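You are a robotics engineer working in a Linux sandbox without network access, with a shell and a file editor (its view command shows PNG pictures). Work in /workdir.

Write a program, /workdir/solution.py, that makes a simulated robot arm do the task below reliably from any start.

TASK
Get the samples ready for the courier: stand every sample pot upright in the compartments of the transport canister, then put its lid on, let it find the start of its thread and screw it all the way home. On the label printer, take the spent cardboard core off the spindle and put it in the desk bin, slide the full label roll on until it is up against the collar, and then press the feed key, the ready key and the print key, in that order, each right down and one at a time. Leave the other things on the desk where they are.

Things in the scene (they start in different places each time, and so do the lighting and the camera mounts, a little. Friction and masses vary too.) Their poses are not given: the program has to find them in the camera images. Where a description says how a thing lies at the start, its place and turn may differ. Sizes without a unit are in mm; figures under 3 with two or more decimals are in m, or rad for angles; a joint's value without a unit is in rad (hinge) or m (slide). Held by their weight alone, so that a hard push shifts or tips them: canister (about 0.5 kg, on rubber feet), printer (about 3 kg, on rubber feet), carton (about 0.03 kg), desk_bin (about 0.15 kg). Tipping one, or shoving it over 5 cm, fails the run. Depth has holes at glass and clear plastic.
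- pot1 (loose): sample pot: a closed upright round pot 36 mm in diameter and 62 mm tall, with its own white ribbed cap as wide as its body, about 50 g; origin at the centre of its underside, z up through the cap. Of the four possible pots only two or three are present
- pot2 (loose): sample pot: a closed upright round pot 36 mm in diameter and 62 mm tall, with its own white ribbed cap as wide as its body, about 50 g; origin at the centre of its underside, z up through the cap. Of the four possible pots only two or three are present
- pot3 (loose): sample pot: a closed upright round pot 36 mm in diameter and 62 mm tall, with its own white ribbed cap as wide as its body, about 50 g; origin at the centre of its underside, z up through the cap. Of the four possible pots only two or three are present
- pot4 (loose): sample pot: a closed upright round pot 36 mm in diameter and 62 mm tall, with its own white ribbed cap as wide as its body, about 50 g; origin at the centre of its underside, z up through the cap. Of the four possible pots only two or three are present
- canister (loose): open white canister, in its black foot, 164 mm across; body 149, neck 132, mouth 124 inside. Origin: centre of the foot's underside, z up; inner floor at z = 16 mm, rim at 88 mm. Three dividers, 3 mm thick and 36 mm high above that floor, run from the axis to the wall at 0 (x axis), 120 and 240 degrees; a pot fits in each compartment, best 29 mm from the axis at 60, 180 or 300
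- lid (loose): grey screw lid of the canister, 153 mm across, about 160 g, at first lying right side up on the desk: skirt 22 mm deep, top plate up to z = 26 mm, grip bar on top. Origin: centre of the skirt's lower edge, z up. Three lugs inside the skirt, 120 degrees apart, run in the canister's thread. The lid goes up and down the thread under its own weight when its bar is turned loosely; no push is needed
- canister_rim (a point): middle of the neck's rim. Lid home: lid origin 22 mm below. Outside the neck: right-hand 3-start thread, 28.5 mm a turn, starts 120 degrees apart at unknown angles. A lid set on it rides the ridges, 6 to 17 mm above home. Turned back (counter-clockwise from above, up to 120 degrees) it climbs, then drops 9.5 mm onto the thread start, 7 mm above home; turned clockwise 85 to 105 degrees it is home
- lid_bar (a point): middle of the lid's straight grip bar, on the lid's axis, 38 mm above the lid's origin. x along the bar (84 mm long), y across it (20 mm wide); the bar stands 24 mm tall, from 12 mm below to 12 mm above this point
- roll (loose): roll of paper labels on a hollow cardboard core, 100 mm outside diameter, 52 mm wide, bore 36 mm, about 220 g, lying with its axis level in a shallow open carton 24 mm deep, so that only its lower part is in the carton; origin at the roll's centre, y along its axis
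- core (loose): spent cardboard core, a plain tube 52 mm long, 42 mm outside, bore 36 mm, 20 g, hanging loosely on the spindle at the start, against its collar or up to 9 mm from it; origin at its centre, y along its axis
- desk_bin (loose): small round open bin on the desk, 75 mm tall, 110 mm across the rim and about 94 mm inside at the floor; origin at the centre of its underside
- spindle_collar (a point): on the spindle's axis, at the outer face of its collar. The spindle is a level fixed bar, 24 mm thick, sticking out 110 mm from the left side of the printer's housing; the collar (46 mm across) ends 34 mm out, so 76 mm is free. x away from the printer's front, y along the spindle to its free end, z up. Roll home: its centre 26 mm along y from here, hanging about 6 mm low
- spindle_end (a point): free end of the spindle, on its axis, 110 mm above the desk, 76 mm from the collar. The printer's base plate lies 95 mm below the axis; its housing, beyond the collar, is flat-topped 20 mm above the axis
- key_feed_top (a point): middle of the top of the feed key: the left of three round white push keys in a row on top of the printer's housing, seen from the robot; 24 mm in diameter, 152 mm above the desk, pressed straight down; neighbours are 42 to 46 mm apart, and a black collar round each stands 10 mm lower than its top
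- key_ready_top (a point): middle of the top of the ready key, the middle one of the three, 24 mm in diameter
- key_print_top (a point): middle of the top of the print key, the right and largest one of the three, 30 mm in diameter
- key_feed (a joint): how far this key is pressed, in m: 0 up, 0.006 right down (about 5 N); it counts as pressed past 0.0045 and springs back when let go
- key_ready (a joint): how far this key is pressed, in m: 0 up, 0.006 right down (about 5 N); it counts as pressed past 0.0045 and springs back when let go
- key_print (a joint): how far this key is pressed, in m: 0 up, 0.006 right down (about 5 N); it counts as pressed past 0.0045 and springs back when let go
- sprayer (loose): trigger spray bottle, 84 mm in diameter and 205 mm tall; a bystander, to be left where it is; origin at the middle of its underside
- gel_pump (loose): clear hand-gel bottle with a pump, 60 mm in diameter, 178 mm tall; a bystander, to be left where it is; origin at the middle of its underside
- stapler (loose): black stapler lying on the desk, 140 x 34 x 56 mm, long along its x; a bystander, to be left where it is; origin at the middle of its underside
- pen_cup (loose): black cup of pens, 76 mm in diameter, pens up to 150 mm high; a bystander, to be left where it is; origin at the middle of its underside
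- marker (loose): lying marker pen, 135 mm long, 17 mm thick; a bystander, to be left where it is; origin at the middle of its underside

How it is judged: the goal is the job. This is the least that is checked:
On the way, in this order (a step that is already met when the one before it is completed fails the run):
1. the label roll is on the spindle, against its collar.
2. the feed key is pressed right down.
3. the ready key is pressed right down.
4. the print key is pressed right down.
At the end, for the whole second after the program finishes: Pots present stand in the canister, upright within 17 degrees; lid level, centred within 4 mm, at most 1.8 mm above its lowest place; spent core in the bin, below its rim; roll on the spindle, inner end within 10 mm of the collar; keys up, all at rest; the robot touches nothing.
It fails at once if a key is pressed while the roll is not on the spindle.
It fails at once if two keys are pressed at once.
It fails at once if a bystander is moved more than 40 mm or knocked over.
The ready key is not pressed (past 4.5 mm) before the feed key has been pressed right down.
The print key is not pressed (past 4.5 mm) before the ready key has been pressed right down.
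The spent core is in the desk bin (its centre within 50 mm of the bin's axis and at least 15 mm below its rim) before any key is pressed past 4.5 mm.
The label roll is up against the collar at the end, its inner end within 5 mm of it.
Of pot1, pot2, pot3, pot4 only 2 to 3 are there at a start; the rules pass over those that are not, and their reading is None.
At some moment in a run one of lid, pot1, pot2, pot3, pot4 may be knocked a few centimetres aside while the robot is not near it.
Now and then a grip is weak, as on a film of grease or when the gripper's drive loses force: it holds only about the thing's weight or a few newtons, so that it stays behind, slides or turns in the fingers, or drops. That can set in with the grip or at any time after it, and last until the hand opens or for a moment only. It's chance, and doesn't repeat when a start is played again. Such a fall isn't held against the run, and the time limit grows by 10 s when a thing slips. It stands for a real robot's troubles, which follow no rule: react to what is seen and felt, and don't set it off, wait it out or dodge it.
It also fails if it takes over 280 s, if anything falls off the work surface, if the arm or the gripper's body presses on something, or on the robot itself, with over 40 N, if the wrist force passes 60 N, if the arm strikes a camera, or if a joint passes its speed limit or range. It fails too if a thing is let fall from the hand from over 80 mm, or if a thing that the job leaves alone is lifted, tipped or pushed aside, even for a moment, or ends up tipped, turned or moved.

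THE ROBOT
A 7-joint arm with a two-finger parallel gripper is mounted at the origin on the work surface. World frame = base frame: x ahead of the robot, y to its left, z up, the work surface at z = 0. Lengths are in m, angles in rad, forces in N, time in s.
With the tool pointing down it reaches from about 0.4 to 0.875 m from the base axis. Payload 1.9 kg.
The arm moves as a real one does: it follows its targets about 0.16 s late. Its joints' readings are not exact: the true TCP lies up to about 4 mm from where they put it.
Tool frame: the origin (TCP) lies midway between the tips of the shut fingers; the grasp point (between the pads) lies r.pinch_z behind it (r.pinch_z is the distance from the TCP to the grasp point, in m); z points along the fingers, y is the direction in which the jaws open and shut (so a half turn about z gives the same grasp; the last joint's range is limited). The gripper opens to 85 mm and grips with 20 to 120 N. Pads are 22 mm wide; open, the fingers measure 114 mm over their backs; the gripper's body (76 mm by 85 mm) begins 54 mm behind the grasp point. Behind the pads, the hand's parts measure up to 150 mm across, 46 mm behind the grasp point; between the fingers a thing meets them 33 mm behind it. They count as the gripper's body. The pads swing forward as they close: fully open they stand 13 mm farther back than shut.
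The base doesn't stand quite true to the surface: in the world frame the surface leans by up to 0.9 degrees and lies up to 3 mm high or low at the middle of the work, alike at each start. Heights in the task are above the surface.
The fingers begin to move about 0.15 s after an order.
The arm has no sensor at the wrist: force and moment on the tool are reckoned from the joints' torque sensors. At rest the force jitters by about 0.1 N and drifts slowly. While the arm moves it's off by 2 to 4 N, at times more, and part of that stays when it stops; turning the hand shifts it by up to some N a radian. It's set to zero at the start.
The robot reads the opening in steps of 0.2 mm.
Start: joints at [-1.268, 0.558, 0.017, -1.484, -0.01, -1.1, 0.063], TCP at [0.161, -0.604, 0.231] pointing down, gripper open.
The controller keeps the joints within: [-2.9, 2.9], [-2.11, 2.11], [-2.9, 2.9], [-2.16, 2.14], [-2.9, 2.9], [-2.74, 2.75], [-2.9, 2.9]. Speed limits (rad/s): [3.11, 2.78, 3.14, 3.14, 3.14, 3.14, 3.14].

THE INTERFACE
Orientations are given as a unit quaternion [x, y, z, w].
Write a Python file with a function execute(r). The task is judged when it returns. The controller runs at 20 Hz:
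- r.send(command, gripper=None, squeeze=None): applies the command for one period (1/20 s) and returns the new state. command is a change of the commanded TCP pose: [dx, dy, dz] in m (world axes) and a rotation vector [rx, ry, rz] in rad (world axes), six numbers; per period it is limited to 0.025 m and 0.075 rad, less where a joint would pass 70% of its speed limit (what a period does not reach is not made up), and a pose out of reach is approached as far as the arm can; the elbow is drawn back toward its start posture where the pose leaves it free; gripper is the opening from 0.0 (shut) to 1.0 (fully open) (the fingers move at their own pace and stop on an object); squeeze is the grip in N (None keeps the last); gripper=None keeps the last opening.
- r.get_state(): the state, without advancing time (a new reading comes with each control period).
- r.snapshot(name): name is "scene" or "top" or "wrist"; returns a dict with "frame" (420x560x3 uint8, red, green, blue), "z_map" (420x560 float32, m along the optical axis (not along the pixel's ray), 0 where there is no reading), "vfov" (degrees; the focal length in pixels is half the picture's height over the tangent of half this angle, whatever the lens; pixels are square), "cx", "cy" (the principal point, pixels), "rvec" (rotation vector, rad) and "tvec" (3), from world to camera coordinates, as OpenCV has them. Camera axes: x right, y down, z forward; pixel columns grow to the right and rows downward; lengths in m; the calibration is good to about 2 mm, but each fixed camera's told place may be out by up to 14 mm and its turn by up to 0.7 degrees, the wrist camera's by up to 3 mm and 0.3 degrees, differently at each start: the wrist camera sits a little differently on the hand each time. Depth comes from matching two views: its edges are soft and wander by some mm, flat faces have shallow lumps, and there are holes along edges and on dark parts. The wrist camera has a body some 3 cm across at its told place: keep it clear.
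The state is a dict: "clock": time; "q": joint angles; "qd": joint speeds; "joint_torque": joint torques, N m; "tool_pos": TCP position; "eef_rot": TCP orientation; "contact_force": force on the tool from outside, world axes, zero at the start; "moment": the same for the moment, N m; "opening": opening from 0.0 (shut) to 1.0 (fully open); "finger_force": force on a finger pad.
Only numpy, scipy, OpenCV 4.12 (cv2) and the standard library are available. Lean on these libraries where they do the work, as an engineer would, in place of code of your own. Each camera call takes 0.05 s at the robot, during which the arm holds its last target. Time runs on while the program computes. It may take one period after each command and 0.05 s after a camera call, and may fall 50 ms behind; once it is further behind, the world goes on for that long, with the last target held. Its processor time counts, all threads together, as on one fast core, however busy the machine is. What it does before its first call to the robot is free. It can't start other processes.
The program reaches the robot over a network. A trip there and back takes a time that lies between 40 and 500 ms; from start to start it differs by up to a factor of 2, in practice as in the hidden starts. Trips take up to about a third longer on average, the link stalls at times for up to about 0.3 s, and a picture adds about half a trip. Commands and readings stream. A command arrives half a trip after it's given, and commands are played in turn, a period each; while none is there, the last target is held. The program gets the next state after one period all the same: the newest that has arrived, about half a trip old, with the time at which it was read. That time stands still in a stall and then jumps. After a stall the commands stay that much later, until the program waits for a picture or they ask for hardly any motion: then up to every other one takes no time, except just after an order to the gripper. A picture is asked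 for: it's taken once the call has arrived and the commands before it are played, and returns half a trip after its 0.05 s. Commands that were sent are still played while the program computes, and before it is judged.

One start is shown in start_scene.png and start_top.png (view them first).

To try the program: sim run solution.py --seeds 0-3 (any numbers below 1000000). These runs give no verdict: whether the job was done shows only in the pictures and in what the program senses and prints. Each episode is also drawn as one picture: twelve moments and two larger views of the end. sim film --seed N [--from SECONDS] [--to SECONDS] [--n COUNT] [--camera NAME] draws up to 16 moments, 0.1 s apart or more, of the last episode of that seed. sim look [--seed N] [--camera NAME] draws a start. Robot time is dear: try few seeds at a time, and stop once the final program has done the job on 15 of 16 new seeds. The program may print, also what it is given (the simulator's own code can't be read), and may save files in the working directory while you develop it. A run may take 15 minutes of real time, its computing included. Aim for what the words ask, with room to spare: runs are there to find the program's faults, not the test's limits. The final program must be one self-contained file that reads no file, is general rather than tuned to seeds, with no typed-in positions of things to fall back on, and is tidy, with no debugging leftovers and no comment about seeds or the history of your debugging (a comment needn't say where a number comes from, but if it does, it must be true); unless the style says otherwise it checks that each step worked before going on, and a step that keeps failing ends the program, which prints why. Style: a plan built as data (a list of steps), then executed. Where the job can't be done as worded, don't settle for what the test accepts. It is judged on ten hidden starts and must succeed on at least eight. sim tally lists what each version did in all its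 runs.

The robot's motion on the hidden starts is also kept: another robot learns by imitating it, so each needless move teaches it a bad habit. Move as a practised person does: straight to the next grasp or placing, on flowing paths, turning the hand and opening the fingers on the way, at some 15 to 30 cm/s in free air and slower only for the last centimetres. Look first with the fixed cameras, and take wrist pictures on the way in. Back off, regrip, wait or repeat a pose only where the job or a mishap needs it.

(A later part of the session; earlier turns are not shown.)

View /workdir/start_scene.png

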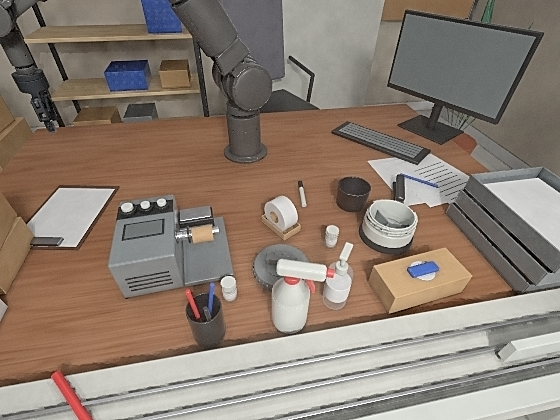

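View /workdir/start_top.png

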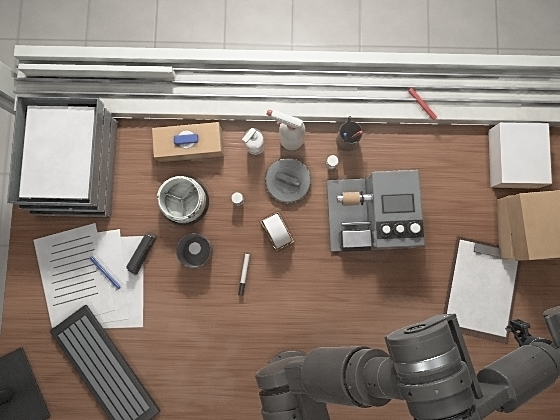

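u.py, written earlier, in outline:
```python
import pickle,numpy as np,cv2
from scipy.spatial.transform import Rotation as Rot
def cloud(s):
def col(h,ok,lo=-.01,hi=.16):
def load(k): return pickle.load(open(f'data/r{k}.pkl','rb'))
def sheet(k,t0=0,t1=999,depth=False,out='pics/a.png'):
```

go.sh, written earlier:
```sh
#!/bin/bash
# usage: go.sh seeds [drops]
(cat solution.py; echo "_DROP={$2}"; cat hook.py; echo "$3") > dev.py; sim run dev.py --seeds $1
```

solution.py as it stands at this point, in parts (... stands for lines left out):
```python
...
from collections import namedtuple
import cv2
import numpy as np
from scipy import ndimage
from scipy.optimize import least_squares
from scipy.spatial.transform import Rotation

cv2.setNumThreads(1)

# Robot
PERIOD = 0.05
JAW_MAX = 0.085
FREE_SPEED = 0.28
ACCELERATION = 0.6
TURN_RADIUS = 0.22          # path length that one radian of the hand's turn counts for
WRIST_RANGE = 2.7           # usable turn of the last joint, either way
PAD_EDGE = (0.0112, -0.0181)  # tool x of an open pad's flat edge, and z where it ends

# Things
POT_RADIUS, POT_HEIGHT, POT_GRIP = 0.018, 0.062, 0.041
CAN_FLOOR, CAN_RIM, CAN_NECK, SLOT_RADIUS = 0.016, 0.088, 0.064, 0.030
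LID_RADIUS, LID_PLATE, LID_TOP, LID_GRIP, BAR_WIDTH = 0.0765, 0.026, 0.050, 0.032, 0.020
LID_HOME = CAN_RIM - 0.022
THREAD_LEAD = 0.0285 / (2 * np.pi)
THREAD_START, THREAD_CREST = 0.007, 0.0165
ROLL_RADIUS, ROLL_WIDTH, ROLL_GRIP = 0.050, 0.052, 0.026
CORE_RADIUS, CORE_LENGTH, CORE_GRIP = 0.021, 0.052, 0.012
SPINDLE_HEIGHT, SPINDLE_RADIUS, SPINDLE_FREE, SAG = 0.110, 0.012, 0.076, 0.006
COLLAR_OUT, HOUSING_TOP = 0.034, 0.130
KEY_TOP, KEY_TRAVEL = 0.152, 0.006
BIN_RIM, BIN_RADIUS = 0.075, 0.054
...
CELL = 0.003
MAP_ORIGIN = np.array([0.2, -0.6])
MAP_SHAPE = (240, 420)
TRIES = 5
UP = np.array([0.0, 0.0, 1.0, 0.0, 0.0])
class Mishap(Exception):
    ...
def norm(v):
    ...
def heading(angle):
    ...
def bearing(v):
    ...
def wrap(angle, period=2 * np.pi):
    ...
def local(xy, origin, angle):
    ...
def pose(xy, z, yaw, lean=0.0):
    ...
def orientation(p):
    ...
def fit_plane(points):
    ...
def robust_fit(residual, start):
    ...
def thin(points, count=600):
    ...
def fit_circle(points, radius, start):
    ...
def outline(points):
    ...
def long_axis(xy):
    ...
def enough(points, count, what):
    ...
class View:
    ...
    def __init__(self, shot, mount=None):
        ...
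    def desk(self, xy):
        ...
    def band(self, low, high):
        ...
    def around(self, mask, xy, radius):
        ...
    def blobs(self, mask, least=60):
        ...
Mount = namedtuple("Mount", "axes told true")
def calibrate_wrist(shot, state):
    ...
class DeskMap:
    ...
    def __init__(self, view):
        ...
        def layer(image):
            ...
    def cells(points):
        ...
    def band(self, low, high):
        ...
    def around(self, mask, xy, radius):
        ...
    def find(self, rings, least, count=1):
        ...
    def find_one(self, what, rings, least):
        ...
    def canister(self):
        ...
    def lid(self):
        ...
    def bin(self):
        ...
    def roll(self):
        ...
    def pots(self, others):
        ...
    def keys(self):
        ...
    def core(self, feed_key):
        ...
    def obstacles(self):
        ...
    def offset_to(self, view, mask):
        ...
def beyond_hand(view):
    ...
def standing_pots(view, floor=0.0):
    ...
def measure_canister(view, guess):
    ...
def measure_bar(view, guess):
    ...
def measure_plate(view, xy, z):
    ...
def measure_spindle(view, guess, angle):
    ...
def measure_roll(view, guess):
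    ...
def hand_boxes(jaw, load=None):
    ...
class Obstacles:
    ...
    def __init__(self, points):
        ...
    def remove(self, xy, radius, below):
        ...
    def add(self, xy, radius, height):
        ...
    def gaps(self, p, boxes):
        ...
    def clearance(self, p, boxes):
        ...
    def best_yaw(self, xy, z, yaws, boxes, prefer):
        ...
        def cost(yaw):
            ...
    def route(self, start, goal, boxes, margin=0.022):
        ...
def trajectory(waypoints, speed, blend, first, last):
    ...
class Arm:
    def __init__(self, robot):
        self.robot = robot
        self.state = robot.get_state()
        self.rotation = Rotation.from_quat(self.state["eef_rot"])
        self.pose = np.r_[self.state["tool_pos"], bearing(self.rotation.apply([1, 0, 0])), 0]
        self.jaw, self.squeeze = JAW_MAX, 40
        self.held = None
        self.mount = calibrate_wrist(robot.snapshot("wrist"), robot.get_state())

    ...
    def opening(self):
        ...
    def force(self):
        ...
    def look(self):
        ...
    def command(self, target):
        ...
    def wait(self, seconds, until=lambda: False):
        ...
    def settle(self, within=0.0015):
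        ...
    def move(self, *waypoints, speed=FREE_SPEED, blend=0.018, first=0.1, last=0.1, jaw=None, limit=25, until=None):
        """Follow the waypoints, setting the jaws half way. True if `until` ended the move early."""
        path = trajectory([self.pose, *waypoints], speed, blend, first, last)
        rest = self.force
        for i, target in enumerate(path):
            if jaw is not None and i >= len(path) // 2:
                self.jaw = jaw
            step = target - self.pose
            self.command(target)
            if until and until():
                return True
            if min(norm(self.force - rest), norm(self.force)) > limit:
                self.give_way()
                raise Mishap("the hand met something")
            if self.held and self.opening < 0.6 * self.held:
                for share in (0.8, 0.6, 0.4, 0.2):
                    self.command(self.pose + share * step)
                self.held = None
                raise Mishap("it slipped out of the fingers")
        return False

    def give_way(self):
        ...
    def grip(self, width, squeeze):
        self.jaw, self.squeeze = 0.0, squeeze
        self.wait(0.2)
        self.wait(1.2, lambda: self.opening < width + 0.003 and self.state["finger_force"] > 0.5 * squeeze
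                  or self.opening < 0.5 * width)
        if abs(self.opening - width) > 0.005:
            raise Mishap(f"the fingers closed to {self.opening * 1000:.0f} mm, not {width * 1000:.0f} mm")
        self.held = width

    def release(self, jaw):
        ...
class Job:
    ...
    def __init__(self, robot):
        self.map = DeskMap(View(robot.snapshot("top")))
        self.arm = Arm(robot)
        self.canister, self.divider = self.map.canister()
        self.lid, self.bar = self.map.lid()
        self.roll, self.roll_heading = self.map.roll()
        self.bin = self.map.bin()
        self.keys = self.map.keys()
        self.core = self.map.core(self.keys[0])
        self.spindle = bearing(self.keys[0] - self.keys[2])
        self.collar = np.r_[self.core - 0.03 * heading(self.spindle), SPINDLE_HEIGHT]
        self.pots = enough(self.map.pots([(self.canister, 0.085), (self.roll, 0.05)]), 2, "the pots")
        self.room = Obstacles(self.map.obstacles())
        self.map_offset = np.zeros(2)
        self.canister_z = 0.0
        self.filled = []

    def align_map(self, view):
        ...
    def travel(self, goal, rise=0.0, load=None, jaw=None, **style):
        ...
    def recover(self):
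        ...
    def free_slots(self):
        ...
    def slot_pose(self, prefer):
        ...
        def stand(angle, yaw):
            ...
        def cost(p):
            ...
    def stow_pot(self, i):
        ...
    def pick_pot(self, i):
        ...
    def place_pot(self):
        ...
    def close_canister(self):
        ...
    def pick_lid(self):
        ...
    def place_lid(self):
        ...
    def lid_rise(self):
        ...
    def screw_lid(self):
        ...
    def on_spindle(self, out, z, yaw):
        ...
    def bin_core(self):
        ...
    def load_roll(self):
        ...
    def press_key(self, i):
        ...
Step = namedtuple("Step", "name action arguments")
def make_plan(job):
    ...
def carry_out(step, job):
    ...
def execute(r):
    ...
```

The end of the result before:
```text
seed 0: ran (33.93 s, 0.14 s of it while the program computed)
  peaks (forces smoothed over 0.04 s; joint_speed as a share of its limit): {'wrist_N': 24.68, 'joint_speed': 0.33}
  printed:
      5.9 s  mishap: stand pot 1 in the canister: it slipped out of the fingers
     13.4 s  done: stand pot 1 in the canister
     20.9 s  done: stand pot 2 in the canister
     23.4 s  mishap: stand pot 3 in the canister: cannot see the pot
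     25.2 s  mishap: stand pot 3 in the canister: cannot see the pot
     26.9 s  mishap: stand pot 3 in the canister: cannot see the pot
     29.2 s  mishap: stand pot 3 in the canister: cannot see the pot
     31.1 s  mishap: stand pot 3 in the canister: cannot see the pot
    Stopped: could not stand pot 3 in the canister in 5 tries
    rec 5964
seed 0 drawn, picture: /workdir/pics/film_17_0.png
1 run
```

```bash
cd /workdir; python3 -c "
from u import *
sheet('5964',0,24);trace('5964',3.3,5.6);trace('5964',10,13,2)"
```

View /workdir/pics/a.png

```text
3.32 [434.7  41.4 126.9] [-27.3 -55.8  11. ] yaw -80 F [-1.2  0.4 -0.3] Mz 0.01 g 56 56.1 0
3.37 [437.2  47.4 125.9] [-24.7 -50.1  10.1] yaw -80 F [-1.  -2.  -1.1] Mz -0.10 g 56 56.1 0
3.42 [439.2  52.  125.2] [-22. -44.   9.] yaw -80 F [-0.9  0.1 -1.9] Mz -0.02 g 56 56.1 0
3.47 [440.6  55.4 124.6] [-19.  -37.6   7.9] yaw -80 F [-2.1  2.6  0.8] Mz 0.08 g 56 56.1 0
3.52 [441.4  57.3 124.3] [-15.9 -30.9   6.8] yaw -80 F [-0.9  1.2 -1.2] Mz 0.03 g 56 56.1 0
3.57 [441.7  58.1 124.2] [-12.8 -24.4   5.7] yaw -80 F [-1.1  0.  -0.9] Mz -0.03 g 56 56.1 0
3.80 [441.6  58.  123.4] [-2.  -4.2  2.9] yaw -80 F [-0.5 -0.5 -0.8] Mz -0.05 g 56 56.1 0
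3.85 [441.3  57.9 121.4] [-1.1 -2.9  4.5] yaw -80 F [-0.8 -1.1 -0.3] Mz -0.08 g 56 56.1 0
3.90 [440.8  57.7 117.9] [-0.1 -2.1  7.7] yaw -80 F [-0.6 -0.9 -0.6] Mz -0.04 g 56 56.1 0
3.95 [440.1  57.3 113.1] [ 0.9 -1.3 12.4] yaw -80 F [-1.2 -0.4 -0.3] Mz -0.03 g 56 56.1 0
4.00 [439.1  57.  106.8] [ 1.7 -0.7 18.1] yaw -80 F [-1.5  0.3  0.2] Mz 0.01 g 56 56.1 0
4.05 [438.1  56.5  99.1] [ 2.4  0.2 24.8] yaw -80 F [-2.   1.1 -0.2] Mz 0.06 g 56 56.1 0
4.10 [437.2  56.2  90. ] [ 4.9  1.4 32.1] yaw -80 F [-1.   0.4 -0.1] Mz 0.02 g 56 56.1 0
4.15 [436.8  56.   80.5] [ 7.9  2.8 38.9] yaw -80 F [0.5 1.8 0.9] Mz 0.08 g 56 56.1 0
4.20 [436.7  55.9  72.3] [ 8.9  3.9 42.4] yaw -80 F [0.3 1.7 0.8] Mz 0.07 g 56 56.1 0
4.25 [436.7  55.9  65.5] [ 7.7  4.3 42.5] yaw -80 F [ 2.1 -0.   1.1] Mz -0.00 g 56 56.1 0
4.30 [436.7  55.9  59.9] [ 6.4  4.3 40.4] yaw -80 F [ 0.9  0.5 -2.4] Mz 0.03 g 56 56.1 0
4.35 [436.7  55.9  55.2] [ 5.6  4.1 36.6] yaw -80 F [-1.4 -0.9 -2.9] Mz -0.05 g 56 56.1 0
4.40 [436.7  55.9  51.4] [ 4.9  3.9 32.1] yaw -80 F [-0.9 -0.  -1.7] Mz -0.01 g 56 56.1 0
4.45 [436.7  55.9  48.3] [ 4.3  3.7 27.4] yaw -80 F [ 0.6 -0.4 -1.1] Mz -0.02 g 56 56.1 0
4.50 [436.7  55.9  45.7] [ 3.9  3.5 23. ] yaw -80 F [ 0.1 -0.7  0.4] Mz -0.04 g 56 56.1 0
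4.55 [436.7  55.9  43.6] [ 3.5  3.3 19.2] yaw -80 F [-0.1  0.6 -0.2] Mz 0.02 g 56 56.1 0
4.60 [436.7  55.9  42. ] [ 2.8  2.9 15.8] yaw -80 F [-0.5  0.5 -0.1] Mz 0.01 g 56 56.1 0
4.65 [436.7  55.9  41.1] [ 2.1  2.2 12.5] yaw -80 F [-1.3 -0.2 -1.1] Mz -0.01 g 56 56.1 0
4.70 [436.7  55.9  41.1] [1.5 1.6 9.2] yaw -80 F [-0.7  1.2  0.3] Mz 0.06 g 0 56.1 0
4.75 [436.7  55.9  41.1] [1.2 1.1 6.6] yaw -80 F [-0.2  0.  -0.9] Mz -0.00 g 0 56.1 0
4.80 [436.7  55.9  41.1] [1.  0.7 4.5] yaw -80 F [-0.9  0.6 -1.1] Mz 0.02 g 0 56.1 0
4.85 [436.7  55.9  41.1] [0.7 0.4 3.1] yaw -80 F [-0.3 -0.  -0.9] Mz 0.00 g 0 56.1 0
4.90 [436.7  55.9  41.1] [0.6 0.2 2.2] yaw -80 F [-0.5  0.5 -1.2] Mz 0.01 g 0 55.4 0
4.95 [436.7  55.9  41.1] [0.5 0.  1.8] yaw -80 F [-0.5  0.8 -1.7] Mz 0.03 g 0 49.0 0
5.00 [436.7  55.9  41.1] [ 0.5 -0.1  1.6] yaw -80 F [-1.   0.6 -1.6] Mz 0.02 g 0 41.6 0
5.05 [436.7  55.9  41.1] [ 0.6 -0.2  1.6] yaw -80 F [-3.8  1.8 30.6] Mz 0.02 g 0 34.5 38
5.10 [436.7  55.9  42. ] [ 0.5 -0.2  0.8] yaw -80 F [-3.4  1.8 21.5] Mz 0.00 g 0 34.5 39
5.15 [436.7  55.9  44.1] [ 0.6 -0.2 -1.3] yaw -80 F [-3.7  1.6 23.3] Mz -0.00 g 0 34.5 39
5.20 [436.7  55.9  47.7] [ 0.6 -0.2 -4.8] yaw -80 F [-3.7  1.6 23.5] Mz -0.01 g 0 34.5 39
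5.25 [436.7  55.9  52.3] [ 0.4 -0.2 -9.7] yaw -80 F [-1.7 -0.1 -3. ] Mz -0.01 g 0 34.3 41
5.30 [436.7  55.9  58.2] [  0.5  -0.2 -15.5] yaw -80 F [-0.6  0.6 -2.5] Mz 0.02 g 0 34.5 33
5.35 [436.7  55.9  65.6] [  0.4  -0.2 -22.9] yaw -80 F [-0.1  0.7 -2.5] Mz 0.01 g 0 35.6 5
5.40 [436.8  55.9  74.5] [ -1.1   0.  -30.8] yaw -80 F [ 0.3  0.2 -2.7] Mz -0.00 g 0 35.6 2
5.45 [437.2  55.8  84.2] [ -3.5   0.5 -38.1] yaw -80 F [ 0.2 -0.6 -1.7] Mz -0.03 g 0 35.6 2
5.50 [438.1  55.6  92.7] [ -6.3   0.9 -42.2] yaw -80 F [ 0.7  0.3 -3.2] Mz 0.00 g 0 35.6 1
5.55 [439.8  55.1  99.4] [ -9.9   0.7 -42.7] yaw -80 F [-0.2  1.5 -1.8] Mz 0.07 g 0 35.6 1
5.60 [442.3  54.4 104.6] [-12.5   0.9 -40. ] yaw -80 F [-1.4  1.6 -1.2] Mz 0.08 g 0 32.2 0
10.03 [511.1  34.7 128.5] [-56.5  13.3 -11.9] yaw -77 F [-3.1  2.3 -2.5] Mz 0.10 g 0 34.3 40
10.13 [534.7  28.6 133.6] [-60.9  15.  -10.5] yaw -75 F [ 0.6  1.4 -1.2] Mz 0.05 g 0 34.3 40
10.23 [558.3  22.5 138.5] [-62.7  15.8 -10.5] yaw -72 F [-1.4  0.2 -1.2] Mz 0.00 g 0 34.3 40
10.33 [582.1  16.4 142.6] [-63.4  15.9  -9.9] yaw -69 F [-2.1  1.3 -1.1] Mz 0.07 g 0 34.3 40
10.43 [604.4  10.6 145.5] [-62.2  15.6  -7.9] yaw -66 F [-2.4  0.5 -2.9] Mz 0.04 g 0 34.3 40
10.53 [621.9   6.1 147.6] [-56.   14.1  -5.5] yaw -63 F [-3.9 -0.2 -1.5] Mz 0.04 g 0 34.3 40
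10.63 [634.3   2.9 149. ] [-45.7  11.5  -3.6] yaw -61 F [-2.2 -0.6 -1.4] Mz 0.01 g 0 34.3 40
10.73 [641.8   1.  149.9] [-33.9   8.4  -2.4] yaw -58 F [-4.5  0.9 -1.3] Mz 0.12 g 0 34.3 40
10.83 [644.3   0.4 150.2] [-21.6   5.   -1.2] yaw -57 F [-3.7  1.2 -0.1] Mz 0.13 g 0 34.3 40
11.12 [644.3   0.4 147.4] [-2.4  0.4  3.8] yaw -54 F [-5.5 -0.4 -2.9] Mz 0.08 g 0 34.3 40
11.22 [644.1   0.4 139.1] [-1.   0.2 12.2] yaw -54 F [-5.8 -0.1 -3.1] Mz 0.09 g 0 34.3 40
11.32 [643.9   0.4 125.7] [-0.8 -0.1 24.2] yaw -54 F [-5.6 -0.3 -2.4] Mz 0.08 g 0 34.3 40
11.42 [643.9   0.4 111.3] [ 2.   0.  34.1] yaw -54 F [-4.6  0.2 -1.3] Mz 0.08 g 0 34.3 40
11.52 [643.9   0.4  96.9] [ 5.1  0.1 38.9] yaw -54 F [-3.2  0.7  0. ] Mz 0.10 g 0 34.3 40
11.62 [643.9   0.4  83.1] [ 3.   0.1 37.3] yaw -54 F [-4.5  0.9  0.2] Mz 0.11 g 0 34.3 40
11.72 [643.9   0.4  73.2] [ 1.4  0.1 31.7] yaw -54 F [-1.6  0.5 -0.6] Mz 0.05 g 0 34.3 40
11.82 [643.9   0.4  66.4] [ 0.7  0.2 24.1] yaw -54 F [-3.4  1.3 -1.6] Mz 0.12 g 0 34.3 40
11.92 [643.9   0.4  61.7] [ 0.1  0.2 17. ] yaw -54 F [-1.8  1.5 -0.9] Mz 0.09 g 0 34.3 40
12.02 [643.9   0.4  58.8] [-0.   0.3 11.8] yaw -54 F [-4.2 -1.7 -2.1] Mz -0.01 g 0 34.3 40
12.12 [643.9   0.4  58.1] [0.1 0.3 7. ] yaw -54 F [-3.3  0.8 -0.5] Mz 0.09 g 0 34.3 40
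12.22 [643.9   0.4  58.1] [0.1 0.4 3.5] yaw -54 F [-4.3  1.3 -1.6] Mz 0.11 g 0 34.3 40
12.32 [643.9   0.4  58.1] [0.2 0.  1.8] yaw -54 F [-4.9  2.2 -0.8] Mz 0.18 g 46 34.3 40
12.42 [643.9   0.4  58.1] [ 0.3 -0.   1.3] yaw -54 F [-5.6  1.8 -0.4] Mz 0.18 g 46 34.3 40
12.52 [643.9   0.4  58.1] [0.3 0.  1.3] yaw -54 F [-5.   1.9 -0.2] Mz 0.17 g 46 34.9 23
12.62 [643.9   0.4  58.1] [0.4 0.  1.3] yaw -54 F [-4.9  2.   0.3] Mz 0.17 g 46 45.8 0
12.72 [643.9   0.4  60.8] [ 0.4  0.  -1.4] yaw -54 F [-4.9  2.1  0.1] Mz 0.17 g 46 46.0 0
12.82 [643.9   0.4  68.8] [ 0.4  0.  -9.3] yaw -54 F [-4.8  2.1  0.2] Mz 0.17 g 46 46.0 0
12.92 [643.9   0.4  82. ] [  0.4   0.  -22.6] yaw -54 F [-4.9  2.   0.3] Mz 0.17 g 46 46.0 0
```

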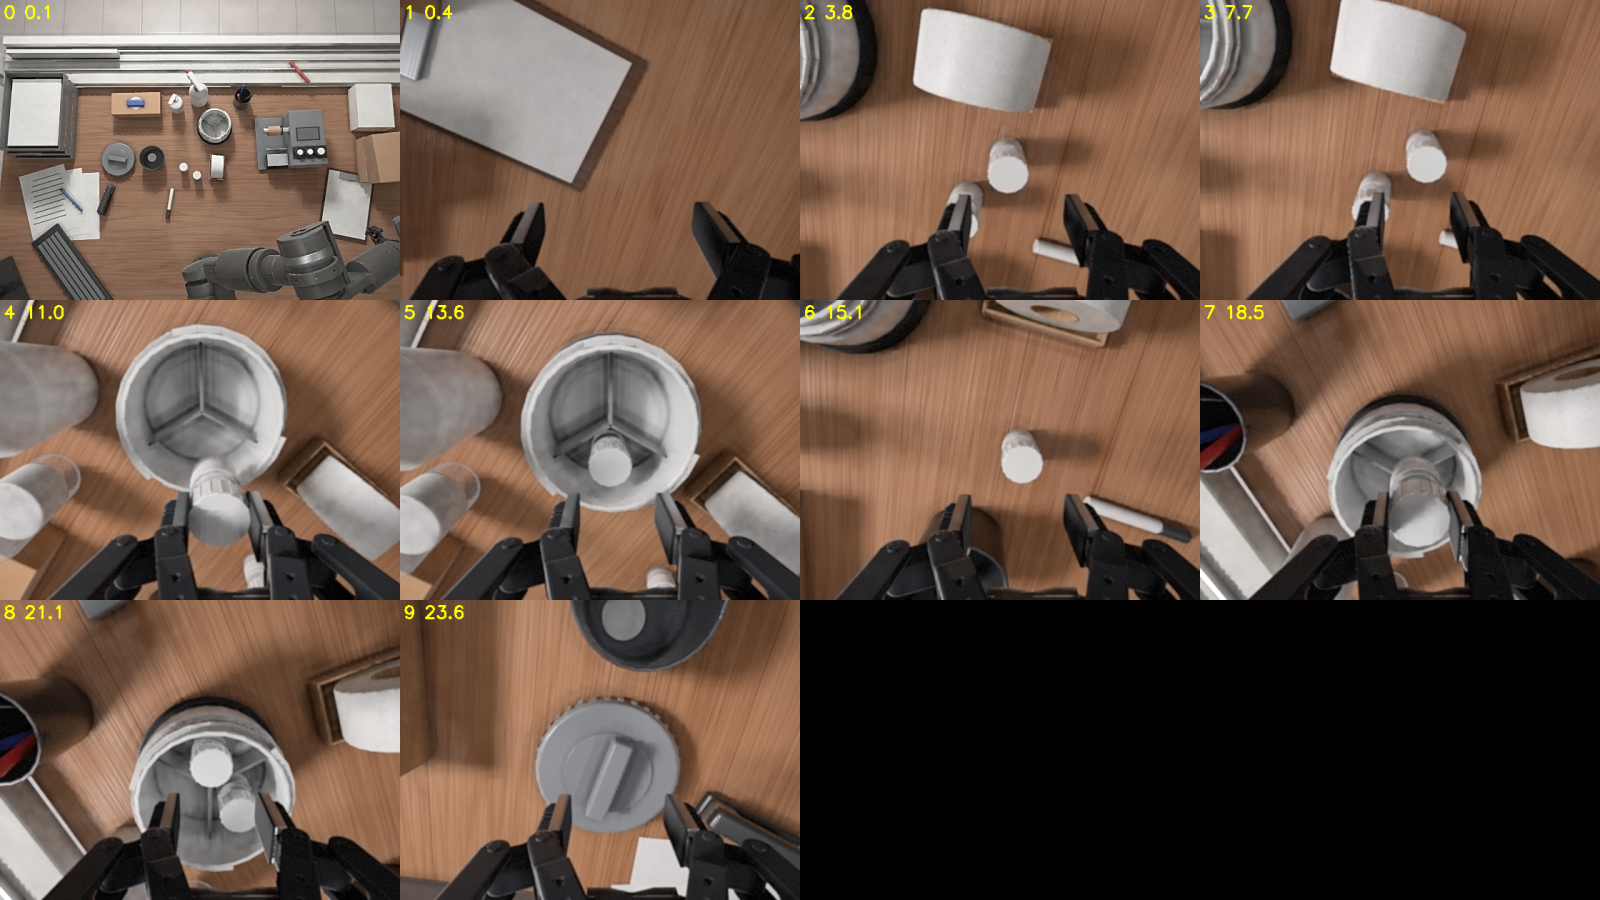

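```bash
cd /workdir; cat > ed.py <<'E'
def rep(*pairs,f='/workdir/solution.py'):
    s=open(f).read()
    for a,b in zip(pairs[::2],pairs[1::2]):
        assert a in s,a
        s=s.replace(a,b)
    open(f,'w').write(s)
def between(a,b,new,f='/workdir/solution.py'):
    s=open(f).read();i=s.index(a);j=s.index(b,i)
    open(f,'w').write(s[:i]+new+s[j:])
E
python3 - <<'E'
from ed import *
rep("(self.roll, 0.05)])","(self.roll, 0.05), (self.lid, 0.075)])",
"""        self.jaw, self.squeeze = 0.0, squeeze
""","""        self.jaw, self.squeeze, self.firm = 0.0, SOFT_GRIP, squeeze
""","> 0.5 * squeeze","> 0.5 * SOFT_GRIP",
"self.jaw, self.squeeze = JAW_MAX, 40","self.jaw, self.squeeze, self.firm = JAW_MAX, SOFT_GRIP, SOFT_GRIP",
"JAW_MAX = 0.085\n","JAW_MAX = 0.085\nSOFT_GRIP = 20\n",
"""            step = target - self.pose
""","""            if self.held and i >= 3:
                self.squeeze = self.firm
            step = target - self.pose
""")
E
./go.sh 0-1
```

```text
seed 0: ran (39.29 s, 0.15 s of it while the program computed)
  peaks (forces smoothed over 0.04 s; joint_speed as a share of its limit): {'wrist_N': 34.29, 'joint_speed': 0.33}
  printed:
      9.4 s  done: stand pot 1 in the canister
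     16.9 s  done: stand pot 2 in the canister
    lid 0.011295482350435204 [ 0.003  -0.0003] [ 0.6614 -0.0253  0.1153 -0.5883  0.    ]
     27.5 s  mishap: screw the lid on: the hand met something
     31.0 s  mishap: screw the lid on: cannot see the lid's bar
     33.0 s  mishap: screw the lid on: cannot see the lid's bar
     34.9 s  mishap: screw the lid on: cannot see the lid's bar
     36.7 s  mishap: screw the lid on: cannot see the lid's bar
    Stopped: could not screw the lid on in 5 tries
    rec 5964
seed 1: ran (43.08 s, 0.14 s of it while the program computed)
  peaks (forces smoothed over 0.04 s; joint_speed as a share of its limit): {'wrist_N': 26.38, 'joint_speed': 0.36}
  printed:
     10.2 s  done: stand pot 1 in the canister
     14.6 s  mishap: stand pot 2 in the canister: it slipped out of the fingers
     22.1 s  done: stand pot 2 in the canister
    lid 0.012605260202124713 [-0.0029 -0.0025] [0.5082 0.4219 0.112  0.1428 0.    ]
     31.8 s  mishap: screw the lid on: the hand met something
     35.0 s  mishap: screw the lid on: cannot see the lid's bar
     36.8 s  mishap: screw the lid on: cannot see the lid's bar
     38.7 s  mishap: screw the lid on: cannot see the lid's bar
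     40.5 s  mishap: screw the lid on: cannot see the lid's bar
    Stopped: could not screw the lid on in 5 tries
    rec 9364
seed 0 drawn, picture: /workdir/pics/film_19_0.png
seed 1 drawn, picture: /workdir/pics/film_19_1.png
2 run
```

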